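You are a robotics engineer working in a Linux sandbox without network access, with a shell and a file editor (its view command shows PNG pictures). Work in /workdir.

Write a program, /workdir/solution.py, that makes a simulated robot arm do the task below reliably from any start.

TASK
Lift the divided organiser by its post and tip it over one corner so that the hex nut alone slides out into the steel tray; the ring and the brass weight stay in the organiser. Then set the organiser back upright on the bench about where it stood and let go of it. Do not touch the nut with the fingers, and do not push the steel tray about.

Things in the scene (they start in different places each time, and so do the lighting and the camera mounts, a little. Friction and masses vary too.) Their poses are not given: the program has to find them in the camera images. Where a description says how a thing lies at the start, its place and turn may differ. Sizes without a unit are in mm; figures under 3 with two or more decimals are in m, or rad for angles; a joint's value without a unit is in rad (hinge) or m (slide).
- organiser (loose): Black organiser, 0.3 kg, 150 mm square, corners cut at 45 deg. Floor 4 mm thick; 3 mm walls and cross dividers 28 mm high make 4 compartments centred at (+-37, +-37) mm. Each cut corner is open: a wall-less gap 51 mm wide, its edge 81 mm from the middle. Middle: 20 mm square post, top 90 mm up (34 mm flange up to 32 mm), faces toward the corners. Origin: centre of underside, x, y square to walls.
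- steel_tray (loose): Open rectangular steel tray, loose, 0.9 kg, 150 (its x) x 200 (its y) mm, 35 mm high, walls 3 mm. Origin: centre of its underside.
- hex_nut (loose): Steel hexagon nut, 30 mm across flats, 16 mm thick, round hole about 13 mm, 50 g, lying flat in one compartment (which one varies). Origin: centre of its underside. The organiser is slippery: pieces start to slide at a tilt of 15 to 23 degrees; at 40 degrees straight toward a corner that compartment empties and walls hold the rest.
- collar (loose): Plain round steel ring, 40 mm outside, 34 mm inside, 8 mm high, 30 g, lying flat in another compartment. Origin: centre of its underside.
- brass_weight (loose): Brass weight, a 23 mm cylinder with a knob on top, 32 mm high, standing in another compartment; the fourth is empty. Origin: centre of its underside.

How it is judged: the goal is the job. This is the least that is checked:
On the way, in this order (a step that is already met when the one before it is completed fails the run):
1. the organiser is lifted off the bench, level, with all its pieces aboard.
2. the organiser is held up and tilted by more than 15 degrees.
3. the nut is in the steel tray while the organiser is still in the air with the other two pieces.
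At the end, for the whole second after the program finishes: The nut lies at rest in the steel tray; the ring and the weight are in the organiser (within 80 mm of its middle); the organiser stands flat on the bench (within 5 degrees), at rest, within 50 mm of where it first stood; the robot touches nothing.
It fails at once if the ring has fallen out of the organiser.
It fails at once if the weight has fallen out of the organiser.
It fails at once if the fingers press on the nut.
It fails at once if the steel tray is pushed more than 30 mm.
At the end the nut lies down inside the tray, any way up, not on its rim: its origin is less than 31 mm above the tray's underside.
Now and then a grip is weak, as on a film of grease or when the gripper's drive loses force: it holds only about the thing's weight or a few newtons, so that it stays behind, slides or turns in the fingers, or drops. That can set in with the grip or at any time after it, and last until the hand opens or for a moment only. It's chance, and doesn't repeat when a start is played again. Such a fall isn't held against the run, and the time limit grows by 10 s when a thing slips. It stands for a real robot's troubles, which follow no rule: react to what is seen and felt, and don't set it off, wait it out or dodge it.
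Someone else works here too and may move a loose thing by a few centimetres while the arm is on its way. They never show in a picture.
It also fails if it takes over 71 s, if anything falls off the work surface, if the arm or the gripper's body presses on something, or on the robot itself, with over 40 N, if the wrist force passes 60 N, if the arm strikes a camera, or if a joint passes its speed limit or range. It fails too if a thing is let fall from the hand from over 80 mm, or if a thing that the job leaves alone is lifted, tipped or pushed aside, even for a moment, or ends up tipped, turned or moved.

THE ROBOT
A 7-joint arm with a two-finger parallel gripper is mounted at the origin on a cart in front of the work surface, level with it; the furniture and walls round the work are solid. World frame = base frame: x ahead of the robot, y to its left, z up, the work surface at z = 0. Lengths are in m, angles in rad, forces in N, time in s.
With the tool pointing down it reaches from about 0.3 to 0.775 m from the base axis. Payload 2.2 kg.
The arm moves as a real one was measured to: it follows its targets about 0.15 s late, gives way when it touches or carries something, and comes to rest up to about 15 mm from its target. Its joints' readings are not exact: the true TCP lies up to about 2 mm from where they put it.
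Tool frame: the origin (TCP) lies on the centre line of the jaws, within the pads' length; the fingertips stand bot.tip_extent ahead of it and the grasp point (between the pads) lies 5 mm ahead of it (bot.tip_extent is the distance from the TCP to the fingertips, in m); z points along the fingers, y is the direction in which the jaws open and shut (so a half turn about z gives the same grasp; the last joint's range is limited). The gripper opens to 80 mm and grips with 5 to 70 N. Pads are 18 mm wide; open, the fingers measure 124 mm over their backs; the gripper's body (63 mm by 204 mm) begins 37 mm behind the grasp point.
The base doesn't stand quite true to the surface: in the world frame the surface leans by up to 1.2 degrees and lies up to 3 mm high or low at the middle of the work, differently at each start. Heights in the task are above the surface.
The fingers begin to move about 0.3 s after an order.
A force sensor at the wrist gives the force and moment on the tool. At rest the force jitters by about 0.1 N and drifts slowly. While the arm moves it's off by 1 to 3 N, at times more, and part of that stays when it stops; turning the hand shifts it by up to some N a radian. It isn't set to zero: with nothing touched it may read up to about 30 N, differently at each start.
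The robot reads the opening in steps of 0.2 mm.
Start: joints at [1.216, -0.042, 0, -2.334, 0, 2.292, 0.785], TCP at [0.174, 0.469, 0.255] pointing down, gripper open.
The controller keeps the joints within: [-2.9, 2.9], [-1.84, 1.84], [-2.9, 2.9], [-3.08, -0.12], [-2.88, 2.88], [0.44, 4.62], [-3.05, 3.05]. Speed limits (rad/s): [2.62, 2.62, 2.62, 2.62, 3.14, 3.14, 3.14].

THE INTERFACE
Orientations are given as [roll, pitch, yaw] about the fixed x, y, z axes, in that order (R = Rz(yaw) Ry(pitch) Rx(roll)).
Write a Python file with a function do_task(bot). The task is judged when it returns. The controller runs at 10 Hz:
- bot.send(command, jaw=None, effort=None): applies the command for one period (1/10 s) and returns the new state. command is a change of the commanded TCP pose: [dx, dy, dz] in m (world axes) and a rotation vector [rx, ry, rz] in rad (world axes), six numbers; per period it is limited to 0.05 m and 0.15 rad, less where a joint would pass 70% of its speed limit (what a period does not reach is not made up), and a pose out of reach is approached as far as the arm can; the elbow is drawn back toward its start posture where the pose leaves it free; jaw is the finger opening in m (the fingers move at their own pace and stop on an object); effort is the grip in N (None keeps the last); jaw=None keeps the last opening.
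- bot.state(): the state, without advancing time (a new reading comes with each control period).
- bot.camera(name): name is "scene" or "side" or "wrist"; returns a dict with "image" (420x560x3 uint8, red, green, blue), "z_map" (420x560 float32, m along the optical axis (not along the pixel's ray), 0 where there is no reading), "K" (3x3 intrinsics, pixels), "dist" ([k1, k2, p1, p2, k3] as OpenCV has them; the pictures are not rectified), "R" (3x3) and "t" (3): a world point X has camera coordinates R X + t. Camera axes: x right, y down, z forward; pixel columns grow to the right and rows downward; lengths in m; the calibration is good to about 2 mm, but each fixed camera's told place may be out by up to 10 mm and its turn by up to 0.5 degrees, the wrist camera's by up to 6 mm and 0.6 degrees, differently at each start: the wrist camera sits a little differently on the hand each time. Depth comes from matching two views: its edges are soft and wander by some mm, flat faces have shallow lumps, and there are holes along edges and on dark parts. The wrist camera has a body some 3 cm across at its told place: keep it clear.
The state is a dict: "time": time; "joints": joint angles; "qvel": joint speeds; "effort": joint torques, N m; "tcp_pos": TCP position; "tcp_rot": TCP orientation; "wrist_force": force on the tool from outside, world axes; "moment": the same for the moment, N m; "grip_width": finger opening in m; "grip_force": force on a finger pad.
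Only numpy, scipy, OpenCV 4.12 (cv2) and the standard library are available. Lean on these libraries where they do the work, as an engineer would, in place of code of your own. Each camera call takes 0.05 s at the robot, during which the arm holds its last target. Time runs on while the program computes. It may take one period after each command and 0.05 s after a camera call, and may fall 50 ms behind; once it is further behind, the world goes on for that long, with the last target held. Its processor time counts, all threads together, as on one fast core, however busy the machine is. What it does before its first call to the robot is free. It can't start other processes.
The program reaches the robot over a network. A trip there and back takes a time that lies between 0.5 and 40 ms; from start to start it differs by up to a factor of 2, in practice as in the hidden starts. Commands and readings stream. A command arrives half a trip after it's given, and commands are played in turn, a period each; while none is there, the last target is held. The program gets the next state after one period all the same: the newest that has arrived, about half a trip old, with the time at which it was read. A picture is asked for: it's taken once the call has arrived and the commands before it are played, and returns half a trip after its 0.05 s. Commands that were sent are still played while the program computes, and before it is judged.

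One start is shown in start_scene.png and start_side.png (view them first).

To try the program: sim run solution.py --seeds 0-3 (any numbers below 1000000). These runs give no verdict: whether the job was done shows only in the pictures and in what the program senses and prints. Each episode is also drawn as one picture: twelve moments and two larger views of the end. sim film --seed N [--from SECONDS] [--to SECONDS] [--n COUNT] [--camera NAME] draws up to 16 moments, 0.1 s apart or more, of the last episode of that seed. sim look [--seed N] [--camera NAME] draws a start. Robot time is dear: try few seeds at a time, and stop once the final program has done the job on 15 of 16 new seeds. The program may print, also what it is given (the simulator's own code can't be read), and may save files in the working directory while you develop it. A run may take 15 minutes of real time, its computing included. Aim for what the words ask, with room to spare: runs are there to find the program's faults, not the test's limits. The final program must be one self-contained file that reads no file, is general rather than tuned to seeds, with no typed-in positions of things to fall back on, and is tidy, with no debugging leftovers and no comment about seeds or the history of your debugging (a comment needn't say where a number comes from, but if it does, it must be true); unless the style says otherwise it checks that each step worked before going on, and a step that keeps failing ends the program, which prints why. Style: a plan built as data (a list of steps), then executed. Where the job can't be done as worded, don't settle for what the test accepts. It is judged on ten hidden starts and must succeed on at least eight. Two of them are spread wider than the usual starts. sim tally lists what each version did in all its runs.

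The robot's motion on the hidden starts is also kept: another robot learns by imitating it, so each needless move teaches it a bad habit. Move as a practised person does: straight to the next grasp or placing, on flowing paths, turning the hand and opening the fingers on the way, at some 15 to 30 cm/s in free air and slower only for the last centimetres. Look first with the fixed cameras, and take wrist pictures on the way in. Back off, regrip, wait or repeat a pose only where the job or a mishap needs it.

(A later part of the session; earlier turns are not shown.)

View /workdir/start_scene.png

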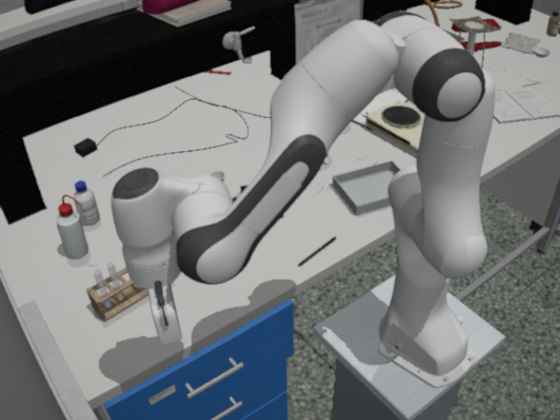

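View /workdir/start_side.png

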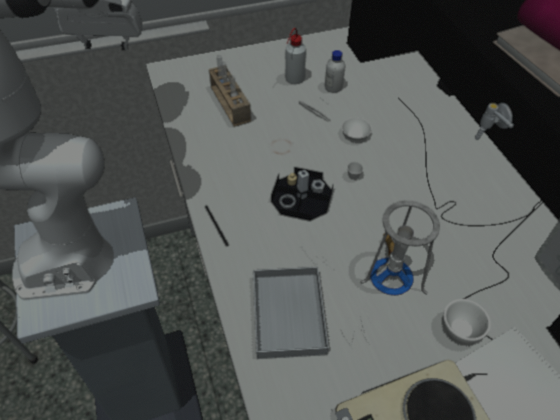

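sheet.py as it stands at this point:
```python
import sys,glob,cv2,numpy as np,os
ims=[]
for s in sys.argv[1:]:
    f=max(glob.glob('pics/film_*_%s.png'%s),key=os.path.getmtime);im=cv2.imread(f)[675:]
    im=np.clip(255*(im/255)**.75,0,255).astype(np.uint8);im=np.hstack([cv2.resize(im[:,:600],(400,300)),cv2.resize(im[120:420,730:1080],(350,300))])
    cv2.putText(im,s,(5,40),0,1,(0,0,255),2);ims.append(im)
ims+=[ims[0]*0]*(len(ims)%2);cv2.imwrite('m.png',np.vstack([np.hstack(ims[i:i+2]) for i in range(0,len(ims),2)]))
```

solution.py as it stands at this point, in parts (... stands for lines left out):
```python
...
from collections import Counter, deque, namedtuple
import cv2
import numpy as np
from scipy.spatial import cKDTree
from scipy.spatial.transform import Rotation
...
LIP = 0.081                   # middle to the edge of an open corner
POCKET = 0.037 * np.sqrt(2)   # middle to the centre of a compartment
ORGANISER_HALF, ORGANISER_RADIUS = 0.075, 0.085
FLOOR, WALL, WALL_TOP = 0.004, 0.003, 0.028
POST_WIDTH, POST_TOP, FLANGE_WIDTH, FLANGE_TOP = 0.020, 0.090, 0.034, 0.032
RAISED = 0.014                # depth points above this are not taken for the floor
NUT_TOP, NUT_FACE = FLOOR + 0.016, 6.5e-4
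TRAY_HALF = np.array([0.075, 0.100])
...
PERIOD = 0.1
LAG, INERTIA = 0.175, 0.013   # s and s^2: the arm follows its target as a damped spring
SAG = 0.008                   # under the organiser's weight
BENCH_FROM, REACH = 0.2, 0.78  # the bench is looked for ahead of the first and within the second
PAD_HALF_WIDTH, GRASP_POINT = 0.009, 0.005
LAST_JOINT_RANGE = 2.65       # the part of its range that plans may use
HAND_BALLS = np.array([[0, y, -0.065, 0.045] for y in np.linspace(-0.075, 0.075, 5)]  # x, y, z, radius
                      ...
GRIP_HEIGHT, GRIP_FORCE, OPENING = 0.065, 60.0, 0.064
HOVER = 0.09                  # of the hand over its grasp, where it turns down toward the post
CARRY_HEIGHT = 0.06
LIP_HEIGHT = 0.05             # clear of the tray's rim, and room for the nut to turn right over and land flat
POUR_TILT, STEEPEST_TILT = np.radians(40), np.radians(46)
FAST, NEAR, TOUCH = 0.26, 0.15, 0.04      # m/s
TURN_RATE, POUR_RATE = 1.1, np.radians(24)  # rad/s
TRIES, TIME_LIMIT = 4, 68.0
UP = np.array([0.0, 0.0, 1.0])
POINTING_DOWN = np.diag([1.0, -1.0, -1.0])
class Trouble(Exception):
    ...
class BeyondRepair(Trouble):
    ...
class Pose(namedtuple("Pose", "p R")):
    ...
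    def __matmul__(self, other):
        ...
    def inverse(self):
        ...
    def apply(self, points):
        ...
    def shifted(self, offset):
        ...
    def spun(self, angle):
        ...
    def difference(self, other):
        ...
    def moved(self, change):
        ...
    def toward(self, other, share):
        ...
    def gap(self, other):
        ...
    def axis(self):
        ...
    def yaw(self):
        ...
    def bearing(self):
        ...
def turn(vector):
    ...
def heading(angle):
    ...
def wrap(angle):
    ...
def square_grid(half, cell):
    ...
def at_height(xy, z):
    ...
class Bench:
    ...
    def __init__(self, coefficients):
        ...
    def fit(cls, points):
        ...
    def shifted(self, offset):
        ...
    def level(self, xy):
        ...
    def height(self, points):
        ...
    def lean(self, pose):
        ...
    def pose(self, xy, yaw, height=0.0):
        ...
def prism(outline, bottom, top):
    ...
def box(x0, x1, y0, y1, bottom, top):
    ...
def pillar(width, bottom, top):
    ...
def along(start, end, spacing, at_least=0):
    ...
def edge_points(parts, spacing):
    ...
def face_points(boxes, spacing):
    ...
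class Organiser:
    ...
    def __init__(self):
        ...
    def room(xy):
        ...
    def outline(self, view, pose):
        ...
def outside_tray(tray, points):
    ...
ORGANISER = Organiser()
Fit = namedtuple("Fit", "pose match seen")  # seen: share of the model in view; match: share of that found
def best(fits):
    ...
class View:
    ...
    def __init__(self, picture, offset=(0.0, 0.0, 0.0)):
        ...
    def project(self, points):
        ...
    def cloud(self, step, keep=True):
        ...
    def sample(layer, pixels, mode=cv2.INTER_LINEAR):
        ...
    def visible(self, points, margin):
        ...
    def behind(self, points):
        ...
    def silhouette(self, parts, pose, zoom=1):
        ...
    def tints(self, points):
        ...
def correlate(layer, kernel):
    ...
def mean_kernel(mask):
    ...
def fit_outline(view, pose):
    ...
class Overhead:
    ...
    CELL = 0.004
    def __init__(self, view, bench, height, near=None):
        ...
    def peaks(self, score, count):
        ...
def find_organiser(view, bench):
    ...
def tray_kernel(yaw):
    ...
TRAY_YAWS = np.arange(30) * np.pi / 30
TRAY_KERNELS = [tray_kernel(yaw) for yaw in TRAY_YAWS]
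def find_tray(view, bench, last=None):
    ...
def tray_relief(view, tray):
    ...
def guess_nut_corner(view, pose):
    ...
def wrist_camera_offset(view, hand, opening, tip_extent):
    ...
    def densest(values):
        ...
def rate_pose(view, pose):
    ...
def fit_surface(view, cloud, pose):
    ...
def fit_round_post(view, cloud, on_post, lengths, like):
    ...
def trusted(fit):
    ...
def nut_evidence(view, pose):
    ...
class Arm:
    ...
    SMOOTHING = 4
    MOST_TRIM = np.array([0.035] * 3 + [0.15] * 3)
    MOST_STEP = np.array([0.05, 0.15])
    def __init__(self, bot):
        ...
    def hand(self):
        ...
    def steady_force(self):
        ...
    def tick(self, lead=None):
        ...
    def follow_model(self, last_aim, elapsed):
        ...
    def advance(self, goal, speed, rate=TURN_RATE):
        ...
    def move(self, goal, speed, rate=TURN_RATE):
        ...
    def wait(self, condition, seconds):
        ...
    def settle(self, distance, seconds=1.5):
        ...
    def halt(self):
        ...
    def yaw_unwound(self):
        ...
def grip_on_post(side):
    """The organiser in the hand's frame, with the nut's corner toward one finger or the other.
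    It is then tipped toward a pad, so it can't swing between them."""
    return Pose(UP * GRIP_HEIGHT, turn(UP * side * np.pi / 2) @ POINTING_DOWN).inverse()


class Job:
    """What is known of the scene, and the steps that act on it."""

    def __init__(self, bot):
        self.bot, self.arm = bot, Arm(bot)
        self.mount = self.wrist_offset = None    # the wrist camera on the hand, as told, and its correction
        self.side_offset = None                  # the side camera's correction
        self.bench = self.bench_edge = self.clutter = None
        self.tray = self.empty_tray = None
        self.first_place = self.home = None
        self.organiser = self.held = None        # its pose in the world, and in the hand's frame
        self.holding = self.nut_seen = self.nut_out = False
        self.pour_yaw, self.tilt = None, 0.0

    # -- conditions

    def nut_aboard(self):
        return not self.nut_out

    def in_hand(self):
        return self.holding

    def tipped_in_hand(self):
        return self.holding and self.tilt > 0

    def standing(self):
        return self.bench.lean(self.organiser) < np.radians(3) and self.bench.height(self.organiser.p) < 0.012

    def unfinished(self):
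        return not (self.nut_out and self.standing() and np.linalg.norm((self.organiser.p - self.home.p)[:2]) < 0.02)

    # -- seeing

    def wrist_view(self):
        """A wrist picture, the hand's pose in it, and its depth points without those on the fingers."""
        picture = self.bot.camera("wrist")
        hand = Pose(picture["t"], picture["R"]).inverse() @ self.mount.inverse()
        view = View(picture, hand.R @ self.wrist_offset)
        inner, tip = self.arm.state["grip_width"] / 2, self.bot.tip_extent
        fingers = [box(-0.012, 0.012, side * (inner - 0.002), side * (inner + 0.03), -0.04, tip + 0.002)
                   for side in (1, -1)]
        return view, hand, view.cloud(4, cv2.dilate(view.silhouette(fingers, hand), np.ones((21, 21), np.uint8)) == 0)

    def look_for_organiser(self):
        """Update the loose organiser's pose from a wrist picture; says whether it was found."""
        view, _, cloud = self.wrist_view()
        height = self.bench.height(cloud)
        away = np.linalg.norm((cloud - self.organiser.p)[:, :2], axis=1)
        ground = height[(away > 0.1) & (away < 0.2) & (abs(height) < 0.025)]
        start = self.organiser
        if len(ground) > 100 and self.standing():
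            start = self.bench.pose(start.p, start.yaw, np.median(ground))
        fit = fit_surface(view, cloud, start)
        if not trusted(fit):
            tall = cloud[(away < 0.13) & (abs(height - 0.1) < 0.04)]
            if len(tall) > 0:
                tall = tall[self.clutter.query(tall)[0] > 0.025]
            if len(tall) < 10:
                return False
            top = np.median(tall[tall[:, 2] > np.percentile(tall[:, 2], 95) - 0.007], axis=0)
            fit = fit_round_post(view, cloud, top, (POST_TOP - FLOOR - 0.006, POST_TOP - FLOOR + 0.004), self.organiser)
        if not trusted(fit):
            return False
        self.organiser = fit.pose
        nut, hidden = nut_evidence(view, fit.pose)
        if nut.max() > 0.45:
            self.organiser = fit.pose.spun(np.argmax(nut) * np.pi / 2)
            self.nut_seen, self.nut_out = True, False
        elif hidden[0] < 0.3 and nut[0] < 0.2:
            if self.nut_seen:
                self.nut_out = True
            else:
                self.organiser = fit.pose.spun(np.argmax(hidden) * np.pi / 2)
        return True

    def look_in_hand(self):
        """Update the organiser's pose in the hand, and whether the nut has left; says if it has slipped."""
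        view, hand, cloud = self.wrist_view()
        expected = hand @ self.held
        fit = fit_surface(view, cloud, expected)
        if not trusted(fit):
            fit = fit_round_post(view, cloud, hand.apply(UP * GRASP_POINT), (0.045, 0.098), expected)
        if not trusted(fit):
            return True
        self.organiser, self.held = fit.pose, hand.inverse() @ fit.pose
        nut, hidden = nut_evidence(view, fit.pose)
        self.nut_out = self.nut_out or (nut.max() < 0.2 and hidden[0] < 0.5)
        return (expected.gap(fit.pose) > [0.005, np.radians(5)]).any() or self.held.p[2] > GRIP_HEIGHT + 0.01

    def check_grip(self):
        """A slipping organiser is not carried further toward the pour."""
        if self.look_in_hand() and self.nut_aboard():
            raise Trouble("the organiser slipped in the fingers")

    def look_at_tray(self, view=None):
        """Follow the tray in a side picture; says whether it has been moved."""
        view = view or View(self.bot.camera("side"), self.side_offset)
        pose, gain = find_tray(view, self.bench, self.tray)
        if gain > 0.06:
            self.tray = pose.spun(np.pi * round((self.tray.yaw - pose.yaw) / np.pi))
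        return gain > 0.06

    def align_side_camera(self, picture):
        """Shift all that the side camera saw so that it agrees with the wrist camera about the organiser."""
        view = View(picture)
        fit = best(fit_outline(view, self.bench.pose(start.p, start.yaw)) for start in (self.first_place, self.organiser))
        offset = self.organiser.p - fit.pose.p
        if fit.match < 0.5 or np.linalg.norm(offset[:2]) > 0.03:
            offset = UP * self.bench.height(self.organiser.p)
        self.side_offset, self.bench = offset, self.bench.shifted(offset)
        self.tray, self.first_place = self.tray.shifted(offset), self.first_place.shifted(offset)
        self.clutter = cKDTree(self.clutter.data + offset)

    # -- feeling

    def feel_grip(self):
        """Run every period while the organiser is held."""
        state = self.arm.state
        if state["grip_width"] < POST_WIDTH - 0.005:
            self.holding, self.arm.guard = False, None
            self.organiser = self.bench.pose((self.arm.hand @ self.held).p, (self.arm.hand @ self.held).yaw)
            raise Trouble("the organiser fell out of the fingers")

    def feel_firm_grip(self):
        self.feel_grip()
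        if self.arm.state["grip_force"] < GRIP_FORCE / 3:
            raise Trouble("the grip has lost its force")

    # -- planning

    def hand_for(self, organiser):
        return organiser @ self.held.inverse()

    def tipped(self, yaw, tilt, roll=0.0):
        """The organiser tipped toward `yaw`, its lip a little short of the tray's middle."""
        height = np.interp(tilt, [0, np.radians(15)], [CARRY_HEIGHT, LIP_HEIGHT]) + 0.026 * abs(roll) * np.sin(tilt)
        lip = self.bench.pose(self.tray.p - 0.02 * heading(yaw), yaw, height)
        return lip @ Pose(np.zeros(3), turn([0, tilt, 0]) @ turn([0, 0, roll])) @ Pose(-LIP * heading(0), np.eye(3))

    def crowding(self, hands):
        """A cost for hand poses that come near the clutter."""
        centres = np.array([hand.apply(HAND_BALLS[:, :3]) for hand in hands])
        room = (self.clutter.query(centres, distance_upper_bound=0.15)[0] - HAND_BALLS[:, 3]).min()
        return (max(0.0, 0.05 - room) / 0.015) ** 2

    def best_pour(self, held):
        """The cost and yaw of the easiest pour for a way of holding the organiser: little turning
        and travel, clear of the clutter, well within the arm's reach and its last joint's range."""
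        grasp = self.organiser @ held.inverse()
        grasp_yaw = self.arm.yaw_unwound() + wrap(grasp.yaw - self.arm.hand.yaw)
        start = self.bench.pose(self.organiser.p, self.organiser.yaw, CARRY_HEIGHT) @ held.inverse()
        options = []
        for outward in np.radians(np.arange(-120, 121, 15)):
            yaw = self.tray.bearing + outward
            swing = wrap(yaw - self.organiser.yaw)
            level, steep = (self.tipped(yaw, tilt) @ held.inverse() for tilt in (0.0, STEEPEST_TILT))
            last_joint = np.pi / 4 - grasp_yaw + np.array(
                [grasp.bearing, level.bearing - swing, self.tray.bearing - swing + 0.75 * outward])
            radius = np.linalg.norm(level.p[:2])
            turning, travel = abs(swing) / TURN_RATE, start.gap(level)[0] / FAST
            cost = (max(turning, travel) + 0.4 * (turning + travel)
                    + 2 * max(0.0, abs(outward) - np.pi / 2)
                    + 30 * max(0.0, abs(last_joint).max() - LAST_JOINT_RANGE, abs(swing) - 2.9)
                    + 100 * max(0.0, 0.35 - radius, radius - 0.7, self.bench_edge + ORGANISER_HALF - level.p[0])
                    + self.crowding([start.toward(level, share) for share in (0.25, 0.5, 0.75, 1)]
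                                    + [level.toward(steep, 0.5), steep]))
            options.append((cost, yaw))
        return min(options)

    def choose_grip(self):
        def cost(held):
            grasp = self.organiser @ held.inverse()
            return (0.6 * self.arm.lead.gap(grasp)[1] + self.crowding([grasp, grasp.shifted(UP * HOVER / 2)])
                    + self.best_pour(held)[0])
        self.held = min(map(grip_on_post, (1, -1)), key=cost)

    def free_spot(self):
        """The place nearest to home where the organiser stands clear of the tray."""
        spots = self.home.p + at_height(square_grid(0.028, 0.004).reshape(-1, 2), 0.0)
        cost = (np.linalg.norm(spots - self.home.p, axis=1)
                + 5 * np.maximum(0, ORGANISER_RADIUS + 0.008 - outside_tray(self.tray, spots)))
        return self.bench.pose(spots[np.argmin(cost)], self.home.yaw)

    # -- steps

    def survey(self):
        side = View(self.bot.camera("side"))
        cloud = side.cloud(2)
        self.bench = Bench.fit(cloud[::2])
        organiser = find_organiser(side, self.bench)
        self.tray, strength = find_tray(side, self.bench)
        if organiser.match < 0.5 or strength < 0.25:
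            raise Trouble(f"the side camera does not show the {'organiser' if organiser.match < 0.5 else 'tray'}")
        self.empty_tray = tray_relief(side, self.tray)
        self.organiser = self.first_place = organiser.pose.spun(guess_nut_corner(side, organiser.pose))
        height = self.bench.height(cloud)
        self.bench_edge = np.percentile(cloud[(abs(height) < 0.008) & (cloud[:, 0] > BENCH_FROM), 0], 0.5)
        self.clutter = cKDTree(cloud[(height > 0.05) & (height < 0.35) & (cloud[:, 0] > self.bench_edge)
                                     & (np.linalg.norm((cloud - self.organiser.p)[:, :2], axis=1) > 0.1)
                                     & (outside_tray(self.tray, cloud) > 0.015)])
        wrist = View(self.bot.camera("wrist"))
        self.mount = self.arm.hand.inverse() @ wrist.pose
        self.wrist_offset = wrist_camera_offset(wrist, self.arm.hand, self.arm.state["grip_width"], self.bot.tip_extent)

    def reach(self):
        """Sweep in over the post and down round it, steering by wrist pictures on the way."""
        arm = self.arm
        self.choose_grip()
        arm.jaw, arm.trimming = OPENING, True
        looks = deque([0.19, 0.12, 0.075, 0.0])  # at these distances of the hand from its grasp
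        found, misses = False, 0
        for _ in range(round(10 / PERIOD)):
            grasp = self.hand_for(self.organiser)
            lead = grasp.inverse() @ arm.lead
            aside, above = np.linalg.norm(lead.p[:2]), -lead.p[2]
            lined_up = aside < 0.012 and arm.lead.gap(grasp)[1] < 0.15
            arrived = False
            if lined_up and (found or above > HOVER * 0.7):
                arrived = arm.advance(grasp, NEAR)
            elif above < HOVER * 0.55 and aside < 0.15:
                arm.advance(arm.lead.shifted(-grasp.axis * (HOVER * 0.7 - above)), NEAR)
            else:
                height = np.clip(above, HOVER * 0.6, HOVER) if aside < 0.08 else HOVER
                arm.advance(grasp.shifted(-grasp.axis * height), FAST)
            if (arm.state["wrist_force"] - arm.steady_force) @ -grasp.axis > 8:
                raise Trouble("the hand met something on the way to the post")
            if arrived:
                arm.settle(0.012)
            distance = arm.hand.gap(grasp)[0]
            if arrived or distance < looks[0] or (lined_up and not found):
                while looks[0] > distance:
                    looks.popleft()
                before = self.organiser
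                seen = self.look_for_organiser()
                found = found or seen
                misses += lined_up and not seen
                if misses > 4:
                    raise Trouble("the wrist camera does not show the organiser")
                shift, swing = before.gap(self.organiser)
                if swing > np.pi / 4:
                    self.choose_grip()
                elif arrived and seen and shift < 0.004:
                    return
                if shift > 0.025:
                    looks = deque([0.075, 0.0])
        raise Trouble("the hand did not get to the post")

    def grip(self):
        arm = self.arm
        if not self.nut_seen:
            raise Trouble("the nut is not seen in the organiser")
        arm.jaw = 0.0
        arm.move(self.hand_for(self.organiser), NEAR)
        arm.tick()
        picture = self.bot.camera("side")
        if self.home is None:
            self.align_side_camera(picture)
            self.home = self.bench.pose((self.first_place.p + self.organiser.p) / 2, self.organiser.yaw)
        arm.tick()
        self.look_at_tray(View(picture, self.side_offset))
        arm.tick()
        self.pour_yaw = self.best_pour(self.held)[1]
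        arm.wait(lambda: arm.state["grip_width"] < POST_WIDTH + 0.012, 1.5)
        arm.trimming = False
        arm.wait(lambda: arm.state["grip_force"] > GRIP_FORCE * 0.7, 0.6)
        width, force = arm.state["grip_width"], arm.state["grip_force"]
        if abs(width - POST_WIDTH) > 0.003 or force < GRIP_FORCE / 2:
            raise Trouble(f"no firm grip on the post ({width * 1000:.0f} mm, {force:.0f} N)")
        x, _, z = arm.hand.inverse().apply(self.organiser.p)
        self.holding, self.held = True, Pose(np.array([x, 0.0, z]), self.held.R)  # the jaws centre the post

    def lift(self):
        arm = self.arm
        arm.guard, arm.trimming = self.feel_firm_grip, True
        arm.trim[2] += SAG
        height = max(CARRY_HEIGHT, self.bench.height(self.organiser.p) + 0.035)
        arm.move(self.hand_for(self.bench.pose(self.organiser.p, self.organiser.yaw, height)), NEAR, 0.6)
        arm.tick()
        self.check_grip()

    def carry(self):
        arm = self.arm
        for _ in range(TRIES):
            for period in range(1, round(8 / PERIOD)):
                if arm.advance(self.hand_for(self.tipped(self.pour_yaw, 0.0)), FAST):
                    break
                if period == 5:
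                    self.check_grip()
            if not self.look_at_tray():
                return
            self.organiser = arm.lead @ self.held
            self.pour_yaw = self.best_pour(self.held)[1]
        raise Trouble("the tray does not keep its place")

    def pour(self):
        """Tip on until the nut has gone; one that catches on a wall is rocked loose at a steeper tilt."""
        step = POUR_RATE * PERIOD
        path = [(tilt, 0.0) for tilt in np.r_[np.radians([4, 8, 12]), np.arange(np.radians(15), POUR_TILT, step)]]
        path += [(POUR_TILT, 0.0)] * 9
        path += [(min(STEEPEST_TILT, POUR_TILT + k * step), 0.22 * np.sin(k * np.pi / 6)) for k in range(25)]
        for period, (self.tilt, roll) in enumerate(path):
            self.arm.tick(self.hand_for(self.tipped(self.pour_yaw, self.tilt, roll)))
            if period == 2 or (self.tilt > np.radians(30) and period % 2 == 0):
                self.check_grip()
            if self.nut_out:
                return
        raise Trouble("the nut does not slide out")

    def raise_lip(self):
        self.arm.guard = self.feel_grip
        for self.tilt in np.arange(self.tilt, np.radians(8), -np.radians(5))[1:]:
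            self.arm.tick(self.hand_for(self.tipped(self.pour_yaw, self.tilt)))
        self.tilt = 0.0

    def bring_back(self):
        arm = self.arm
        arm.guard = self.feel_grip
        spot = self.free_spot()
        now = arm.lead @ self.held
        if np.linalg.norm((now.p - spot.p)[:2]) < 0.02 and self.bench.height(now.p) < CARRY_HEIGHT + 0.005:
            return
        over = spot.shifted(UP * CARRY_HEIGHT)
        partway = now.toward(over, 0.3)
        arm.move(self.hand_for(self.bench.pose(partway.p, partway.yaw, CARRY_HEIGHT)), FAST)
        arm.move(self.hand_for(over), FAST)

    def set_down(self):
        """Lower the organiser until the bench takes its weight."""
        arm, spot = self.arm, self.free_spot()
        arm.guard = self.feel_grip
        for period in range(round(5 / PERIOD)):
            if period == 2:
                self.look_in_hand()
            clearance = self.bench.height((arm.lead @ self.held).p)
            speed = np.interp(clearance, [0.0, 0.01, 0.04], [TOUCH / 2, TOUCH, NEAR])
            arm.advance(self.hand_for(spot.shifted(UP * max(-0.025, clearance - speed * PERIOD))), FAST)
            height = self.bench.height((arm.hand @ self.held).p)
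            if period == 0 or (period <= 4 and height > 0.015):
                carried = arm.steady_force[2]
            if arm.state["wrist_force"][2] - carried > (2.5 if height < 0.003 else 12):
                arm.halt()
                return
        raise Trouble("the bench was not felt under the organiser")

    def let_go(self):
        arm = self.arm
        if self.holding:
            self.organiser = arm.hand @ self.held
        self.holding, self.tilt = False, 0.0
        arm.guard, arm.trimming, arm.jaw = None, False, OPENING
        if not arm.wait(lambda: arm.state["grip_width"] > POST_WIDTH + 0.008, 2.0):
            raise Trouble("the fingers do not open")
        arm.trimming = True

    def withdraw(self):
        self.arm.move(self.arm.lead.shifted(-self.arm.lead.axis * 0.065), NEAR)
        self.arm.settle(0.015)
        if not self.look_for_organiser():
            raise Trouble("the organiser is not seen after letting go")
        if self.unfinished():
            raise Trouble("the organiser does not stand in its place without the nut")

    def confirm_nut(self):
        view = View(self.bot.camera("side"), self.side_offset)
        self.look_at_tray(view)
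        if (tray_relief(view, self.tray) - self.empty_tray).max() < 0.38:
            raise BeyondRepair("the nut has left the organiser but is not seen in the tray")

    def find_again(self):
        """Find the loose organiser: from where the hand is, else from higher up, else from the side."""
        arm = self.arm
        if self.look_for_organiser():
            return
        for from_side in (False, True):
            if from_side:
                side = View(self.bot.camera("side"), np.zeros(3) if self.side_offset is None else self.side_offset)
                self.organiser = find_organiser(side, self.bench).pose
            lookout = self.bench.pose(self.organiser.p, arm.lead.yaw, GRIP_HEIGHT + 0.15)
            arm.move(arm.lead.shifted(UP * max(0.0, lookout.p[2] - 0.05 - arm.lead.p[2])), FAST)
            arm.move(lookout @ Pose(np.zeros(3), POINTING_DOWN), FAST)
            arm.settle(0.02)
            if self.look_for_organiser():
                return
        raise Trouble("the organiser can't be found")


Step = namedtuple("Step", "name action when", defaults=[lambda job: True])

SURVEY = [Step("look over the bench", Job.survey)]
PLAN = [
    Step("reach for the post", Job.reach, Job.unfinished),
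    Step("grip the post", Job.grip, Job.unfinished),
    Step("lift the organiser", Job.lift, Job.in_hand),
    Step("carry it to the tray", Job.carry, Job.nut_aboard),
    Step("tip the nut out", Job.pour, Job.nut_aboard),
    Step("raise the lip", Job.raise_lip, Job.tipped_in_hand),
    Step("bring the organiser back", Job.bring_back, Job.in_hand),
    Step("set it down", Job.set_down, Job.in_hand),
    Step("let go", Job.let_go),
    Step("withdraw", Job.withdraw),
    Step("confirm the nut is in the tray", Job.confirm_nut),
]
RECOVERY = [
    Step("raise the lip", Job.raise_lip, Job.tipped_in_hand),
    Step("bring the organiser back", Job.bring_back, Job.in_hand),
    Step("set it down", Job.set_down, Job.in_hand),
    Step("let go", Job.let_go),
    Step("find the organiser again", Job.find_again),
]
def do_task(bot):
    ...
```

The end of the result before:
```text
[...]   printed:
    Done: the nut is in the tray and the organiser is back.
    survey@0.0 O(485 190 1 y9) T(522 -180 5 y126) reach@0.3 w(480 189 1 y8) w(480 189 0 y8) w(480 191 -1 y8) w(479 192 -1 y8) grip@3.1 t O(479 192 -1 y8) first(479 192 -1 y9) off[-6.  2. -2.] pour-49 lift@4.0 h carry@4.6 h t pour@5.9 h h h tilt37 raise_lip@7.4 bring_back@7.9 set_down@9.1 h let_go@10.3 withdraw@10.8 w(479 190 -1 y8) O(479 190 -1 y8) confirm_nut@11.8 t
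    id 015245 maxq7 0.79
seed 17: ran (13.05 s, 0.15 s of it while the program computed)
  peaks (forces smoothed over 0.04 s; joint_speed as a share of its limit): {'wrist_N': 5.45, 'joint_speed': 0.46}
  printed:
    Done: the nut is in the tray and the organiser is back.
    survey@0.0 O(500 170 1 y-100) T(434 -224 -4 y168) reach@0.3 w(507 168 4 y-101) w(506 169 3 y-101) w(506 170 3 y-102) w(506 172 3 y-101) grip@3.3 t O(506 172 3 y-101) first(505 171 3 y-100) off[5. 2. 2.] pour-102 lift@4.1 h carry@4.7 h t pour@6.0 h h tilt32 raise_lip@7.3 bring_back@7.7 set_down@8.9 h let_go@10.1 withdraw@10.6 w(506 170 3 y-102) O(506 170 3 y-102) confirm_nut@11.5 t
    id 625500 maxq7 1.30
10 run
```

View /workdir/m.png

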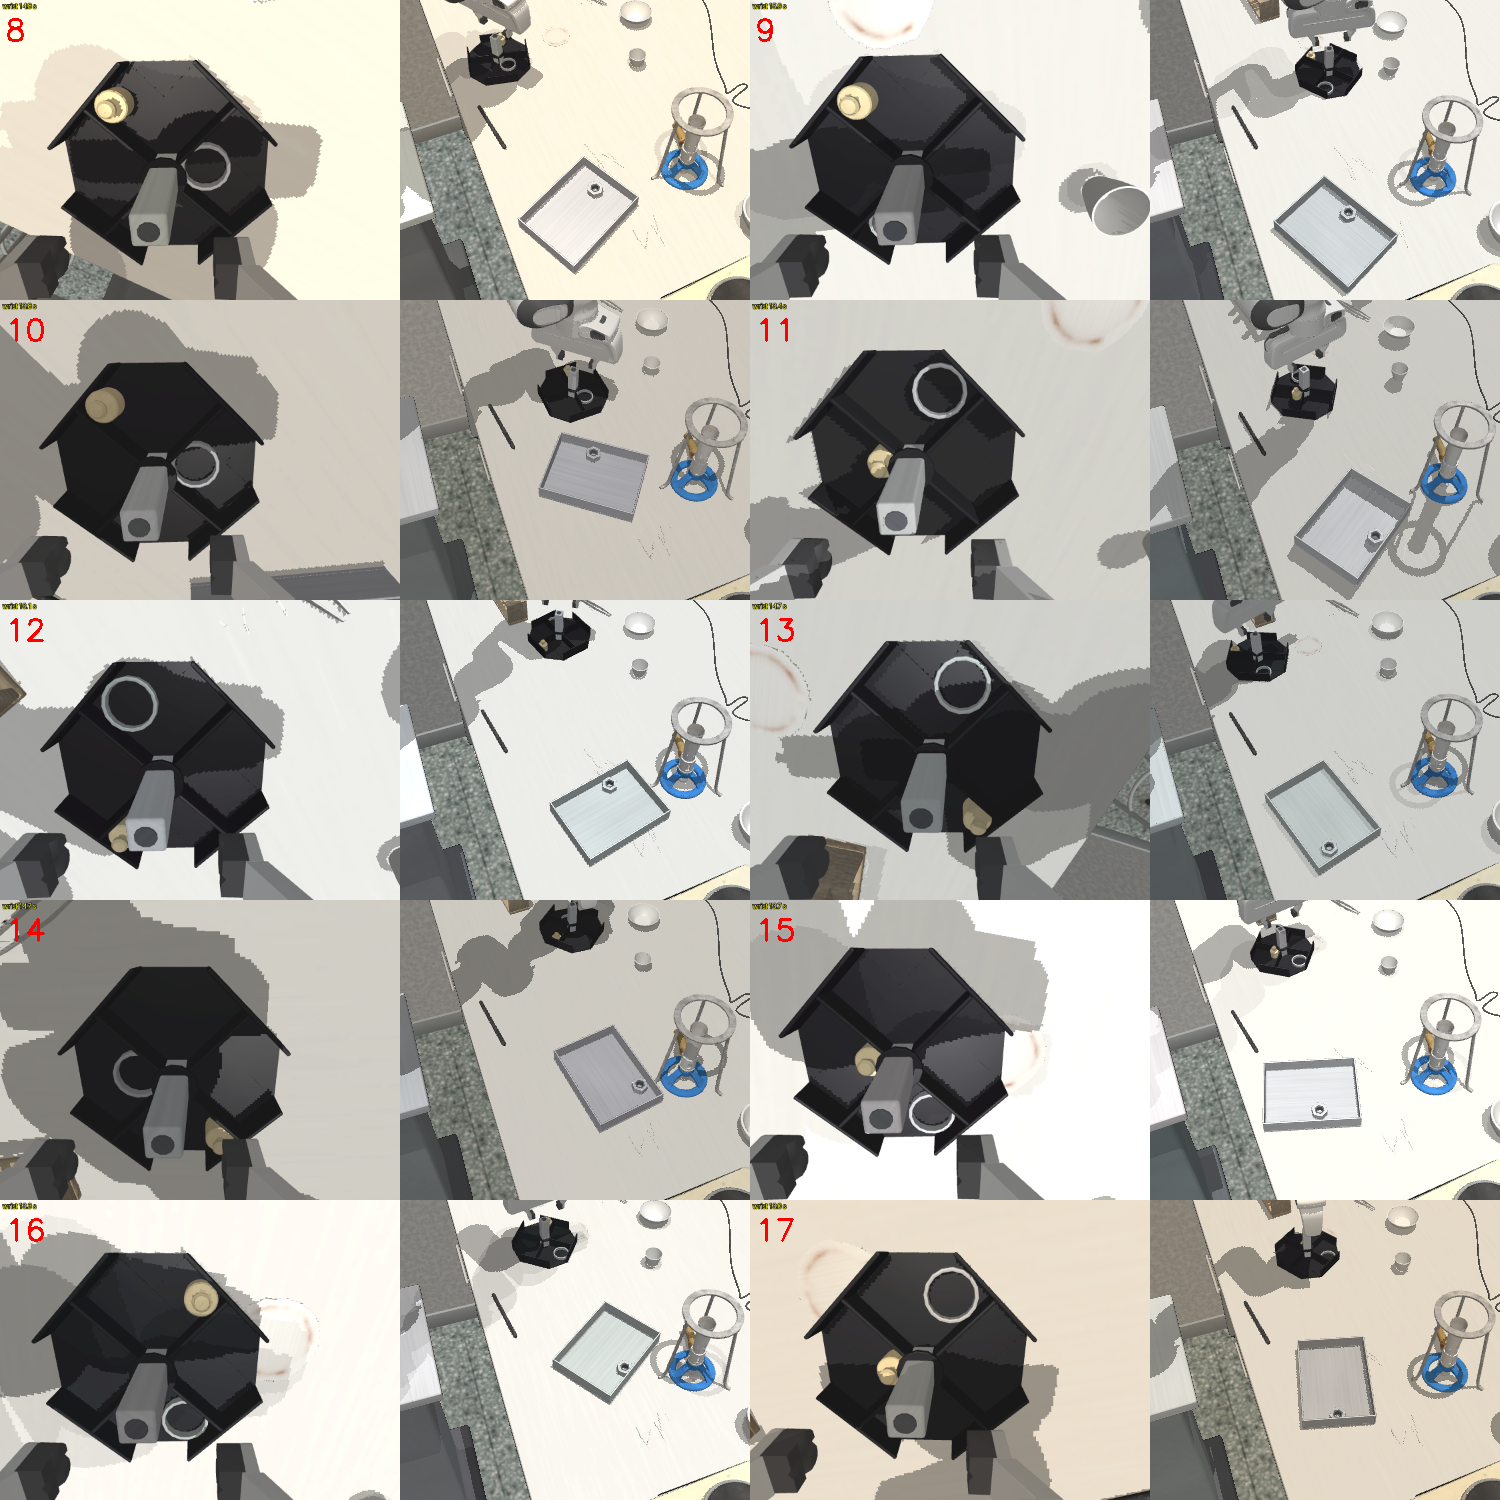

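```bash
cd /workdir; sed -i 's/self.tray.p - 0.02 \* heading/self.tray.p - 0.028 * heading/' solution.py
cat > faults.py <<'E'

_F={'562607':('drop','lift the organiser',1),'101013':('drop','carry it to the tray',6),'792304':('drop','tip the nut out',2),
'114759':('drop','raise the lip',0),'805238':('weak','carry it to the tray',8),'885913':('shift',),'229651':('nut',),'719852':('drop','bring the organiser back',9),
'015245':('drop','tip the nut out',7),'625500':('drop','carry it to the tray',7)}
_S=dict(n=0,left=None,init=False)
def FAULT(s,jaw,effort):
    f=_F.get('%06d'%(int(s.pics[0][2]['image'].sum())%1000000)) if not _S['init'] else _S['f']
    if not _S['init']:
        _S.update(init=True,f=f);print('FAULT',f);j=s.job
        if f and f[0]=='shift':
            j.organiser=j.first_place=j.organiser.shifted([.03,-.035,0]).spun(.3);j.tray=j.tray.shifted([-.03,.03,0])
        if f and f[0]=='nut': j.organiser=j.first_place=j.organiser.spun(np.pi/2);j.choose_grip()
    if f and len(f)==3:
        if s.step==f[1] and _S['left'] is None:
            if _S['n']==f[2]: _S['left']=3 if f[0]=='drop' else 999
            _S['n']+=1
        if _S['left']:
            if jaw>.03: _S['left']=0
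            else:
                _S['left']-=1
                return (.024,effort) if f[0]=='drop' else (jaw,5.)
    return jaw,effort
E
cat solution.py tail.py faults.py > devf.py; sim run devf.py --seeds 8-17 | grep -v drawn; python3 sheet.py 8 9 10 11 12 13 14 15 16 17
```

View /workdir/m.png

```text
seed 8: ran (18.94 s, 0.22 s of it while the program computed)
  peaks (forces smoothed over 0.04 s; joint_speed as a share of its limit): {'wrist_N': 12.3, 'joint_speed': 0.39}
  printed:
    FAULT ('drop', 'lift the organiser', 1)
    4.4 s, lift the organiser: the grip has lost its force
    4.8 s, set it down: the organiser fell out of the fingers
    Done: the nut is in the tray and the organiser is back.
    survey@0.0 O(404 182 -5 y122) T(426 -296 -2 y114) reach@0.3 w(403 187 -1 y122) w(402 189 -2 y122) w(401 190 -2 y122) w(401 193 -2 y122) grip@3.0 t O(401 193 -2 y122) first(401 192 -2 y122) off[-4. 10.  3.] pour56 lift@3.9 bring_back@4.4 set_down@4.4 SLIP[ -4.   1. 119.] let_go@4.8 find_again@5.5 w(413 194 -2 y124) reach@5.5 w(418 186 -2 y125) w(423 181 -2 y127) w(423 181 -2 y127) grip@7.2 t O(423 181 -2 y127) first(401 192 -2 y122) off[-4. 10.  3.] pour56 lift@8.0 h carry@8.6 h t pour@10.9 h h tilt32 raise_lip@12.2 bring_back@12.6 set_down@14.8 h let_go@15.9 withdraw@16.4 w(402 191 -2 y122) O(402 191 -2 y122) confirm_nut@17.4 t
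    id 562607 maxq7 1.27
seed 9: ran (16.33 s, 0.16 s of it while the program computed)
  peaks (forces smoothed over 0.04 s; joint_speed as a share of its limit): {'wrist_N': 7.92, 'joint_speed': 0.24}
  printed:
    FAULT ('drop', 'carry it to the tray', 6)
    6.2 s, carry it to the tray: the grip has lost its force
    6.6 s, bring the organiser back: the organiser fell out of the fingers
    14.8 s, confirm the nut is in the tray: the nut has left the organiser but is not seen in the tray
    Stopped: could not confirm the nut is in the tray: the nut has left the organiser but is not seen in the tray
    survey@0.0 O(561 112 -8 y174) T(422 -320 -5 y30) reach@0.3 w(569 97 -3 y174) w(568 98 -4 y173) w(568 99 -4 y173) w(568 100 -4 y173) grip@3.6 t O(568 100 -4 y173) first(567 99 -4 y174) off[  7. -14.   4.] pour52 lift@4.5 h carry@5.1 h bring_back@6.2 let_go@6.6 find_again@7.3 w- w(494 -85 -2 y136) reach@8.1 w(494 -86 -2 y136) w(494 -84 -2 y136) w(494 -84 -2 y136) w(495 -82 -2 y136) grip@9.7 t O(495 -82 -2 y136) first(567 99 -4 y174) off[  7. -14.   4.] pour52 lift@10.5 h bring_back@11.1 set_down@12.0 h let_go@13.4 withdraw@13.9 w(568 98 -4 y174) O(568 98 -4 y174) confirm_nut@14.8 t
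    id 101013 maxq7 0.79
seed 10: ran (34.88 s, 0.15 s of it while the program computed)
  peaks (forces smoothed over 0.04 s; joint_speed as a share of its limit): {'wrist_N': 26.68, 'joint_speed': 0.44}
  printed:
    FAULT ('drop', 'tip the nut out', 2)
    7.2 s, tip the nut out: the grip has lost its force
    19.2 s, withdraw: the organiser does not stand in its place without the nut
    24.0 s, withdraw: the organiser does not stand in its place without the nut
    28.7 s, withdraw: the organiser does not stand in its place without the nut
    33.4 s, withdraw: the organiser does not stand in its place without the nut
    Stopped: could not withdraw: the organiser does not stand in its place without the nut
    survey@0.0 O(508 55 6 y138) T(474 -184 4 y54) reach@0.3 w(510 38 1 y138) w(509 39 1 y138) w(509 40 0 y138) w(510 41 0 y138) grip@3.7 t O(510 41 0 y138) first(510 41 0 y138) off[  1. -14.  -6.] pour67 lift@4.5 h carry@5.1 h t pour@6.7 h raise_lip@7.2 bring_back@7.3 set_down@8.7 SLIP[-11.   6.  98.] let_go@9.3 find_again@9.8 w(505 23 21 y138) reach@9.9 w(506 22 21 y139) w(507 21 21 y139) grip@11.3 TRAYMOVED(499 -122 -1 y90) O(507 21 21 y139) first(510 41 0 y138) off[  1. -14.  -6.] pour76 lift@12.2 h carry@12.7 h t pour@13.9 h h h tilt37 raise_lip@15.4 bring_back@15.9 set_down@17.1 h let_go@17.8 withdraw@18.3 w(505 59 24 y139) let_go@19.2 find_again@19.2 w(505 59 24 y139) reach@19.3 w(505 59 24 y139) w(505 60 24 y140) grip@20.4 t O(505 60 24 y140) first(510 41 0 y138) off[  1. -14.  -6.] pour76 lift@21.3 h bring_back@22.0 set_down@22.0 h let_go@22.7 withdraw@23.2 w(505 55 23 y139) let_go@24.0 find_again@24.0 w(505 55 23 y139) reach@24.1 w(505 55 23 y139) w(505 57 23 y139) grip@25.2 t O(505 57 23 y139) first(510 41 0 y138) off[  1. -14.  -6.] pour76 lift@26.1 h bring_back@26.7 set_down@26.7 h let_go@27.4 withdraw@27.9 w(505 56 23 y139) let_go@28.7 find_again@28.7 w(505 56 23 y139) reach@28.8 w(505 56 23 y139) w(505 57 23 y140) grip@29.9 t O(505 57 23 y140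) first(510 41 0 y138) off[  1. -14.  -6.] pour76 lift@30.8 h bring_back@31.4 set_down@31.4 h let_go@32.1 withdraw@32.6 w(505 56 23 y139)
    id 792304 maxq7 1.38
seed 11: ran (17.3 s, 0.16 s of it while the program computed)
  peaks (forces smoothed over 0.04 s; joint_speed as a share of its limit): {'wrist_N': 8.47, 'joint_speed': 0.69}
  printed:
    FAULT ('drop', 'raise the lip', 0)
    8.2 s, bring the organiser back: the organiser fell out of the fingers
    Done: the nut is in the tray and the organiser is back.
    survey@0.0 O(478 78 5 y15) T(458 -300 7 y126) reach@0.3 w(478 72 -2 y15) w(477 73 -4 y16) w(477 75 -5 y15) w(476 76 -5 y15) grip@3.4 t O(476 76 -5 y15) first(476 76 -5 y15) off[ -2.  -2. -10.] pour-49 lift@4.3 h carry@4.9 h t pour@6.2 h h tilt32 raise_lip@7.4 bring_back@7.8 let_go@8.2 find_again@8.9 w(398 -166 15 y-40) reach@9.0 w(398 -166 15 y-40) w(399 -164 15 y-40) grip@10.6 t O(399 -164 15 y-40) first(476 76 -5 y15) off[ -2.  -2. -10.] pour-49 lift@11.5 h bring_back@12.1 set_down@13.1 h let_go@14.3 withdraw@14.8 w(480 75 -5 y17) O(480 75 -5 y17) confirm_nut@15.8 t
    id 114759 maxq7 1.04
seed 12: ran (21.45 s, 0.16 s of it while the program computed)
  peaks (forces smoothed over 0.04 s; joint_speed as a share of its limit): {'wrist_N': 9.05, 'joint_speed': 0.35}
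  printed:
    FAULT ('weak', 'carry it to the tray', 8)
    5.7 s, carry it to the tray: the grip has lost its force
    Done: the nut is in the tray and the organiser is back.
    survey@0.0 O(566 255 -0 y150) T(486 -292 5 y102) reach@0.3 w(574 243 -2 y150) w(573 244 -2 y150) w(573 245 -2 y150) w(573 246 -2 y150) grip@3.3 t O(573 246 -2 y150) first(574 246 -2 y150) off[ 8. -9. -2.] pour59 lift@4.2 h carry@4.8 h bring_back@5.7 set_down@6.4 h let_go@7.7 find_again@8.2 w(571 247 -2 y150) reach@8.3 w(571 247 -2 y149) w(571 247 -2 y150) grip@8.6 t O(571 247 -2 y150) first(574 246 -2 y150) off[ 8. -9. -2.] pour59 lift@9.4 h carry@10.0 h t pour@12.7 h h h tilt37 raise_lip@14.2 bring_back@14.7 set_down@17.2 h let_go@18.5 withdraw@19.0 w(573 243 -2 y150) O(573 243 -2 y150) confirm_nut@20.0 t
    id 805238 maxq7 1.25
seed 13: ran (14.63 s, 0.15 s of it while the program computed)
  peaks (forces smoothed over 0.04 s; joint_speed as a share of its limit): {'wrist_N': 7.1, 'joint_speed': 0.54}
  printed:
    FAULT ('shift',)
    Done: the nut is in the tray and the organiser is back.
    survey@0.0 O(424 221 7 y-160) T(410 -272 5 y12) reach@0.3 w(432 215 2 y-160) w(430 218 0 y-161) w(430 220 0 y-160) grip@3.7 TRAYMOVED(413 -276 -2 y12) O(430 220 0 y-160) first(460 185 0 y-142) off[ 5. -2. -7.] pour-124 lift@4.5 h carry@5.1 h t pour@6.8 h h h tilt37 raise_lip@8.3 bring_back@8.8 set_down@10.4 h let_go@11.7 withdraw@12.2 w(445 199 0 y-161) O(445 199 0 y-161) confirm_nut@13.2 t
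    id 885913 maxq7 2.48
seed 14: ran (16.27 s, 0.16 s of it while the program computed)
  peaks (forces smoothed over 0.04 s; joint_speed as a share of its limit): {'wrist_N': 5.48, 'joint_speed': 0.46}
  printed:
    FAULT ('nut',)
    Done: the nut is in the tray and the organiser is back.
    survey@0.0 O(599 234 -7 y-91) T(518 -224 -3 y12) reach@0.3 w(599 228 -2 y-92) w(599 229 -3 y-92) w(600 230 -2 y-92) w(599 232 -2 y-92) grip@5.0 t O(599 232 -2 y-92) first(599 232 -2 y-1) off[ 1. -3.  4.] pour-39 lift@5.9 h carry@6.5 h t pour@8.3 h h h tilt37 raise_lip@9.8 bring_back@10.3 set_down@12.0 h let_go@13.3 withdraw@13.8 w(600 230 -3 y-92) O(600 230 -3 y-92) confirm_nut@14.8 t
    id 229651 maxq7 1.22
seed 15: ran (19.37 s, 0.16 s of it while the program computed)
  peaks (forces smoothed over 0.04 s; joint_speed as a share of its limit): {'wrist_N': 7.35, 'joint_speed': 0.39}
  printed:
    FAULT ('drop', 'bring the organiser back', 9)
    9.8 s, set it down: the organiser fell out of the fingers
    Done: the nut is in the tray and the organiser is back.
    survey@0.0 O(487 213 2 y9) T(406 -224 -5 y72) reach@0.3 w(487 205 2 y9) w(487 206 1 y8) w(488 208 0 y8) w(488 210 0 y8) grip@3.1 t O(488 210 0 y8) first(488 209 0 y9) off[ 1. -4. -2.] pour-74 lift@3.9 h carry@4.5 h t pour@6.0 h h h tilt37 raise_lip@7.5 bring_back@8.1 set_down@9.6 let_go@9.8 find_again@10.4 w- w(450 100 1 y-21) reach@11.3 w(450 99 1 y-21) w(449 102 -1 y-21) w(450 103 -2 y-21) w(450 106 -2 y-21) grip@13.0 t O(450 106 -2 y-21) first(488 209 0 y9) off[ 1. -4. -2.] pour-74 lift@13.8 h bring_back@14.4 set_down@15.0 h let_go@16.4 withdraw@16.9 w(488 207 0 y8) O(488 207 0 y8) confirm_nut@17.9 t
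    id 719852 maxq7 0.79
seed 16: ran (16.71 s, 0.18 s of it while the program computed)
  peaks (forces smoothed over 0.04 s; joint_speed as a share of its limit): {'wrist_N': 5.3, 'joint_speed': 0.66}
  printed:
    FAULT ('drop', 'tip the nut out', 7)
    7.1 s, tip the nut out: the grip has lost its force
    7.5 s, raise the lip: the organiser fell out of the fingers
    Done: the nut is in the tray and the organiser is back.
    survey@0.0 O(485 190 1 y9) T(522 -180 5 y126) reach@0.3 w(480 188 1 y9) w(480 189 0 y8) w(479 191 -1 y9) w(479 192 -1 y8) grip@3.2 t O(479 192 -1 y8) first(479 192 -1 y9) off[-6.  2. -2.] pour-49 lift@4.0 h carry@4.6 h t pour@5.9 h raise_lip@7.1 let_go@7.5 find_again@8.2 w(434 -84 24 y-50) reach@8.2 w(434 -84 24 y-50) w(436 -84 24 y-50) w(437 -82 24 y-50) grip@10.1 t O(437 -82 24 y-50) first(479 192 -1 y9) off[-6.  2. -2.] pour-49 lift@11.0 h bring_back@11.7 set_down@12.8 h let_go@13.8 withdraw@14.3 w(479 191 -1 y10) O(479 191 -1 y10) confirm_nut@15.2 t
    id 015245 maxq7 0.92
seed 17: ran (17.47 s, 0.17 s of it while the program computed)
  peaks (forces smoothed over 0.04 s; joint_speed as a share of its limit): {'wrist_N': 5.45, 'joint_speed': 0.47}
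  printed:
    FAULT ('drop', 'carry it to the tray', 7)
    5.9 s, carry it to the tray: the grip has lost its force
    6.3 s, bring the organiser back: the organiser fell out of the fingers
    Done: the nut is in the tray and the organiser is back.
    survey@0.0 O(500 170 1 y-100) T(434 -224 -4 y168) reach@0.3 w(507 168 4 y-101) w(506 169 3 y-102) w(506 170 2 y-101) w(506 172 3 y-101) grip@3.3 t O(506 172 3 y-101) first(505 171 3 y-100) off[6. 2. 2.] pour-102 lift@4.2 h carry@4.7 h bring_back@5.9 let_go@6.3 find_again@7.0 w(472 -37 -0 y-101) reach@7.1 w(472 -37 -0 y-101) w(472 -37 -0 y-101) w(473 -35 -1 y-101) grip@8.3 t O(473 -35 -1 y-101) first(505 171 3 y-100) off[6. 2. 2.] pour-102 lift@9.2 h carry@9.7 t pour@10.1 h h h tilt37 raise_lip@11.6 bring_back@12.1 set_down@13.3 h let_go@14.5 withdraw@15.0 w(506 170 2 y-101) O(506 170 2 y-101) confirm_nut@15.9 t
    id 625500 maxq7 1.34
10 run
```

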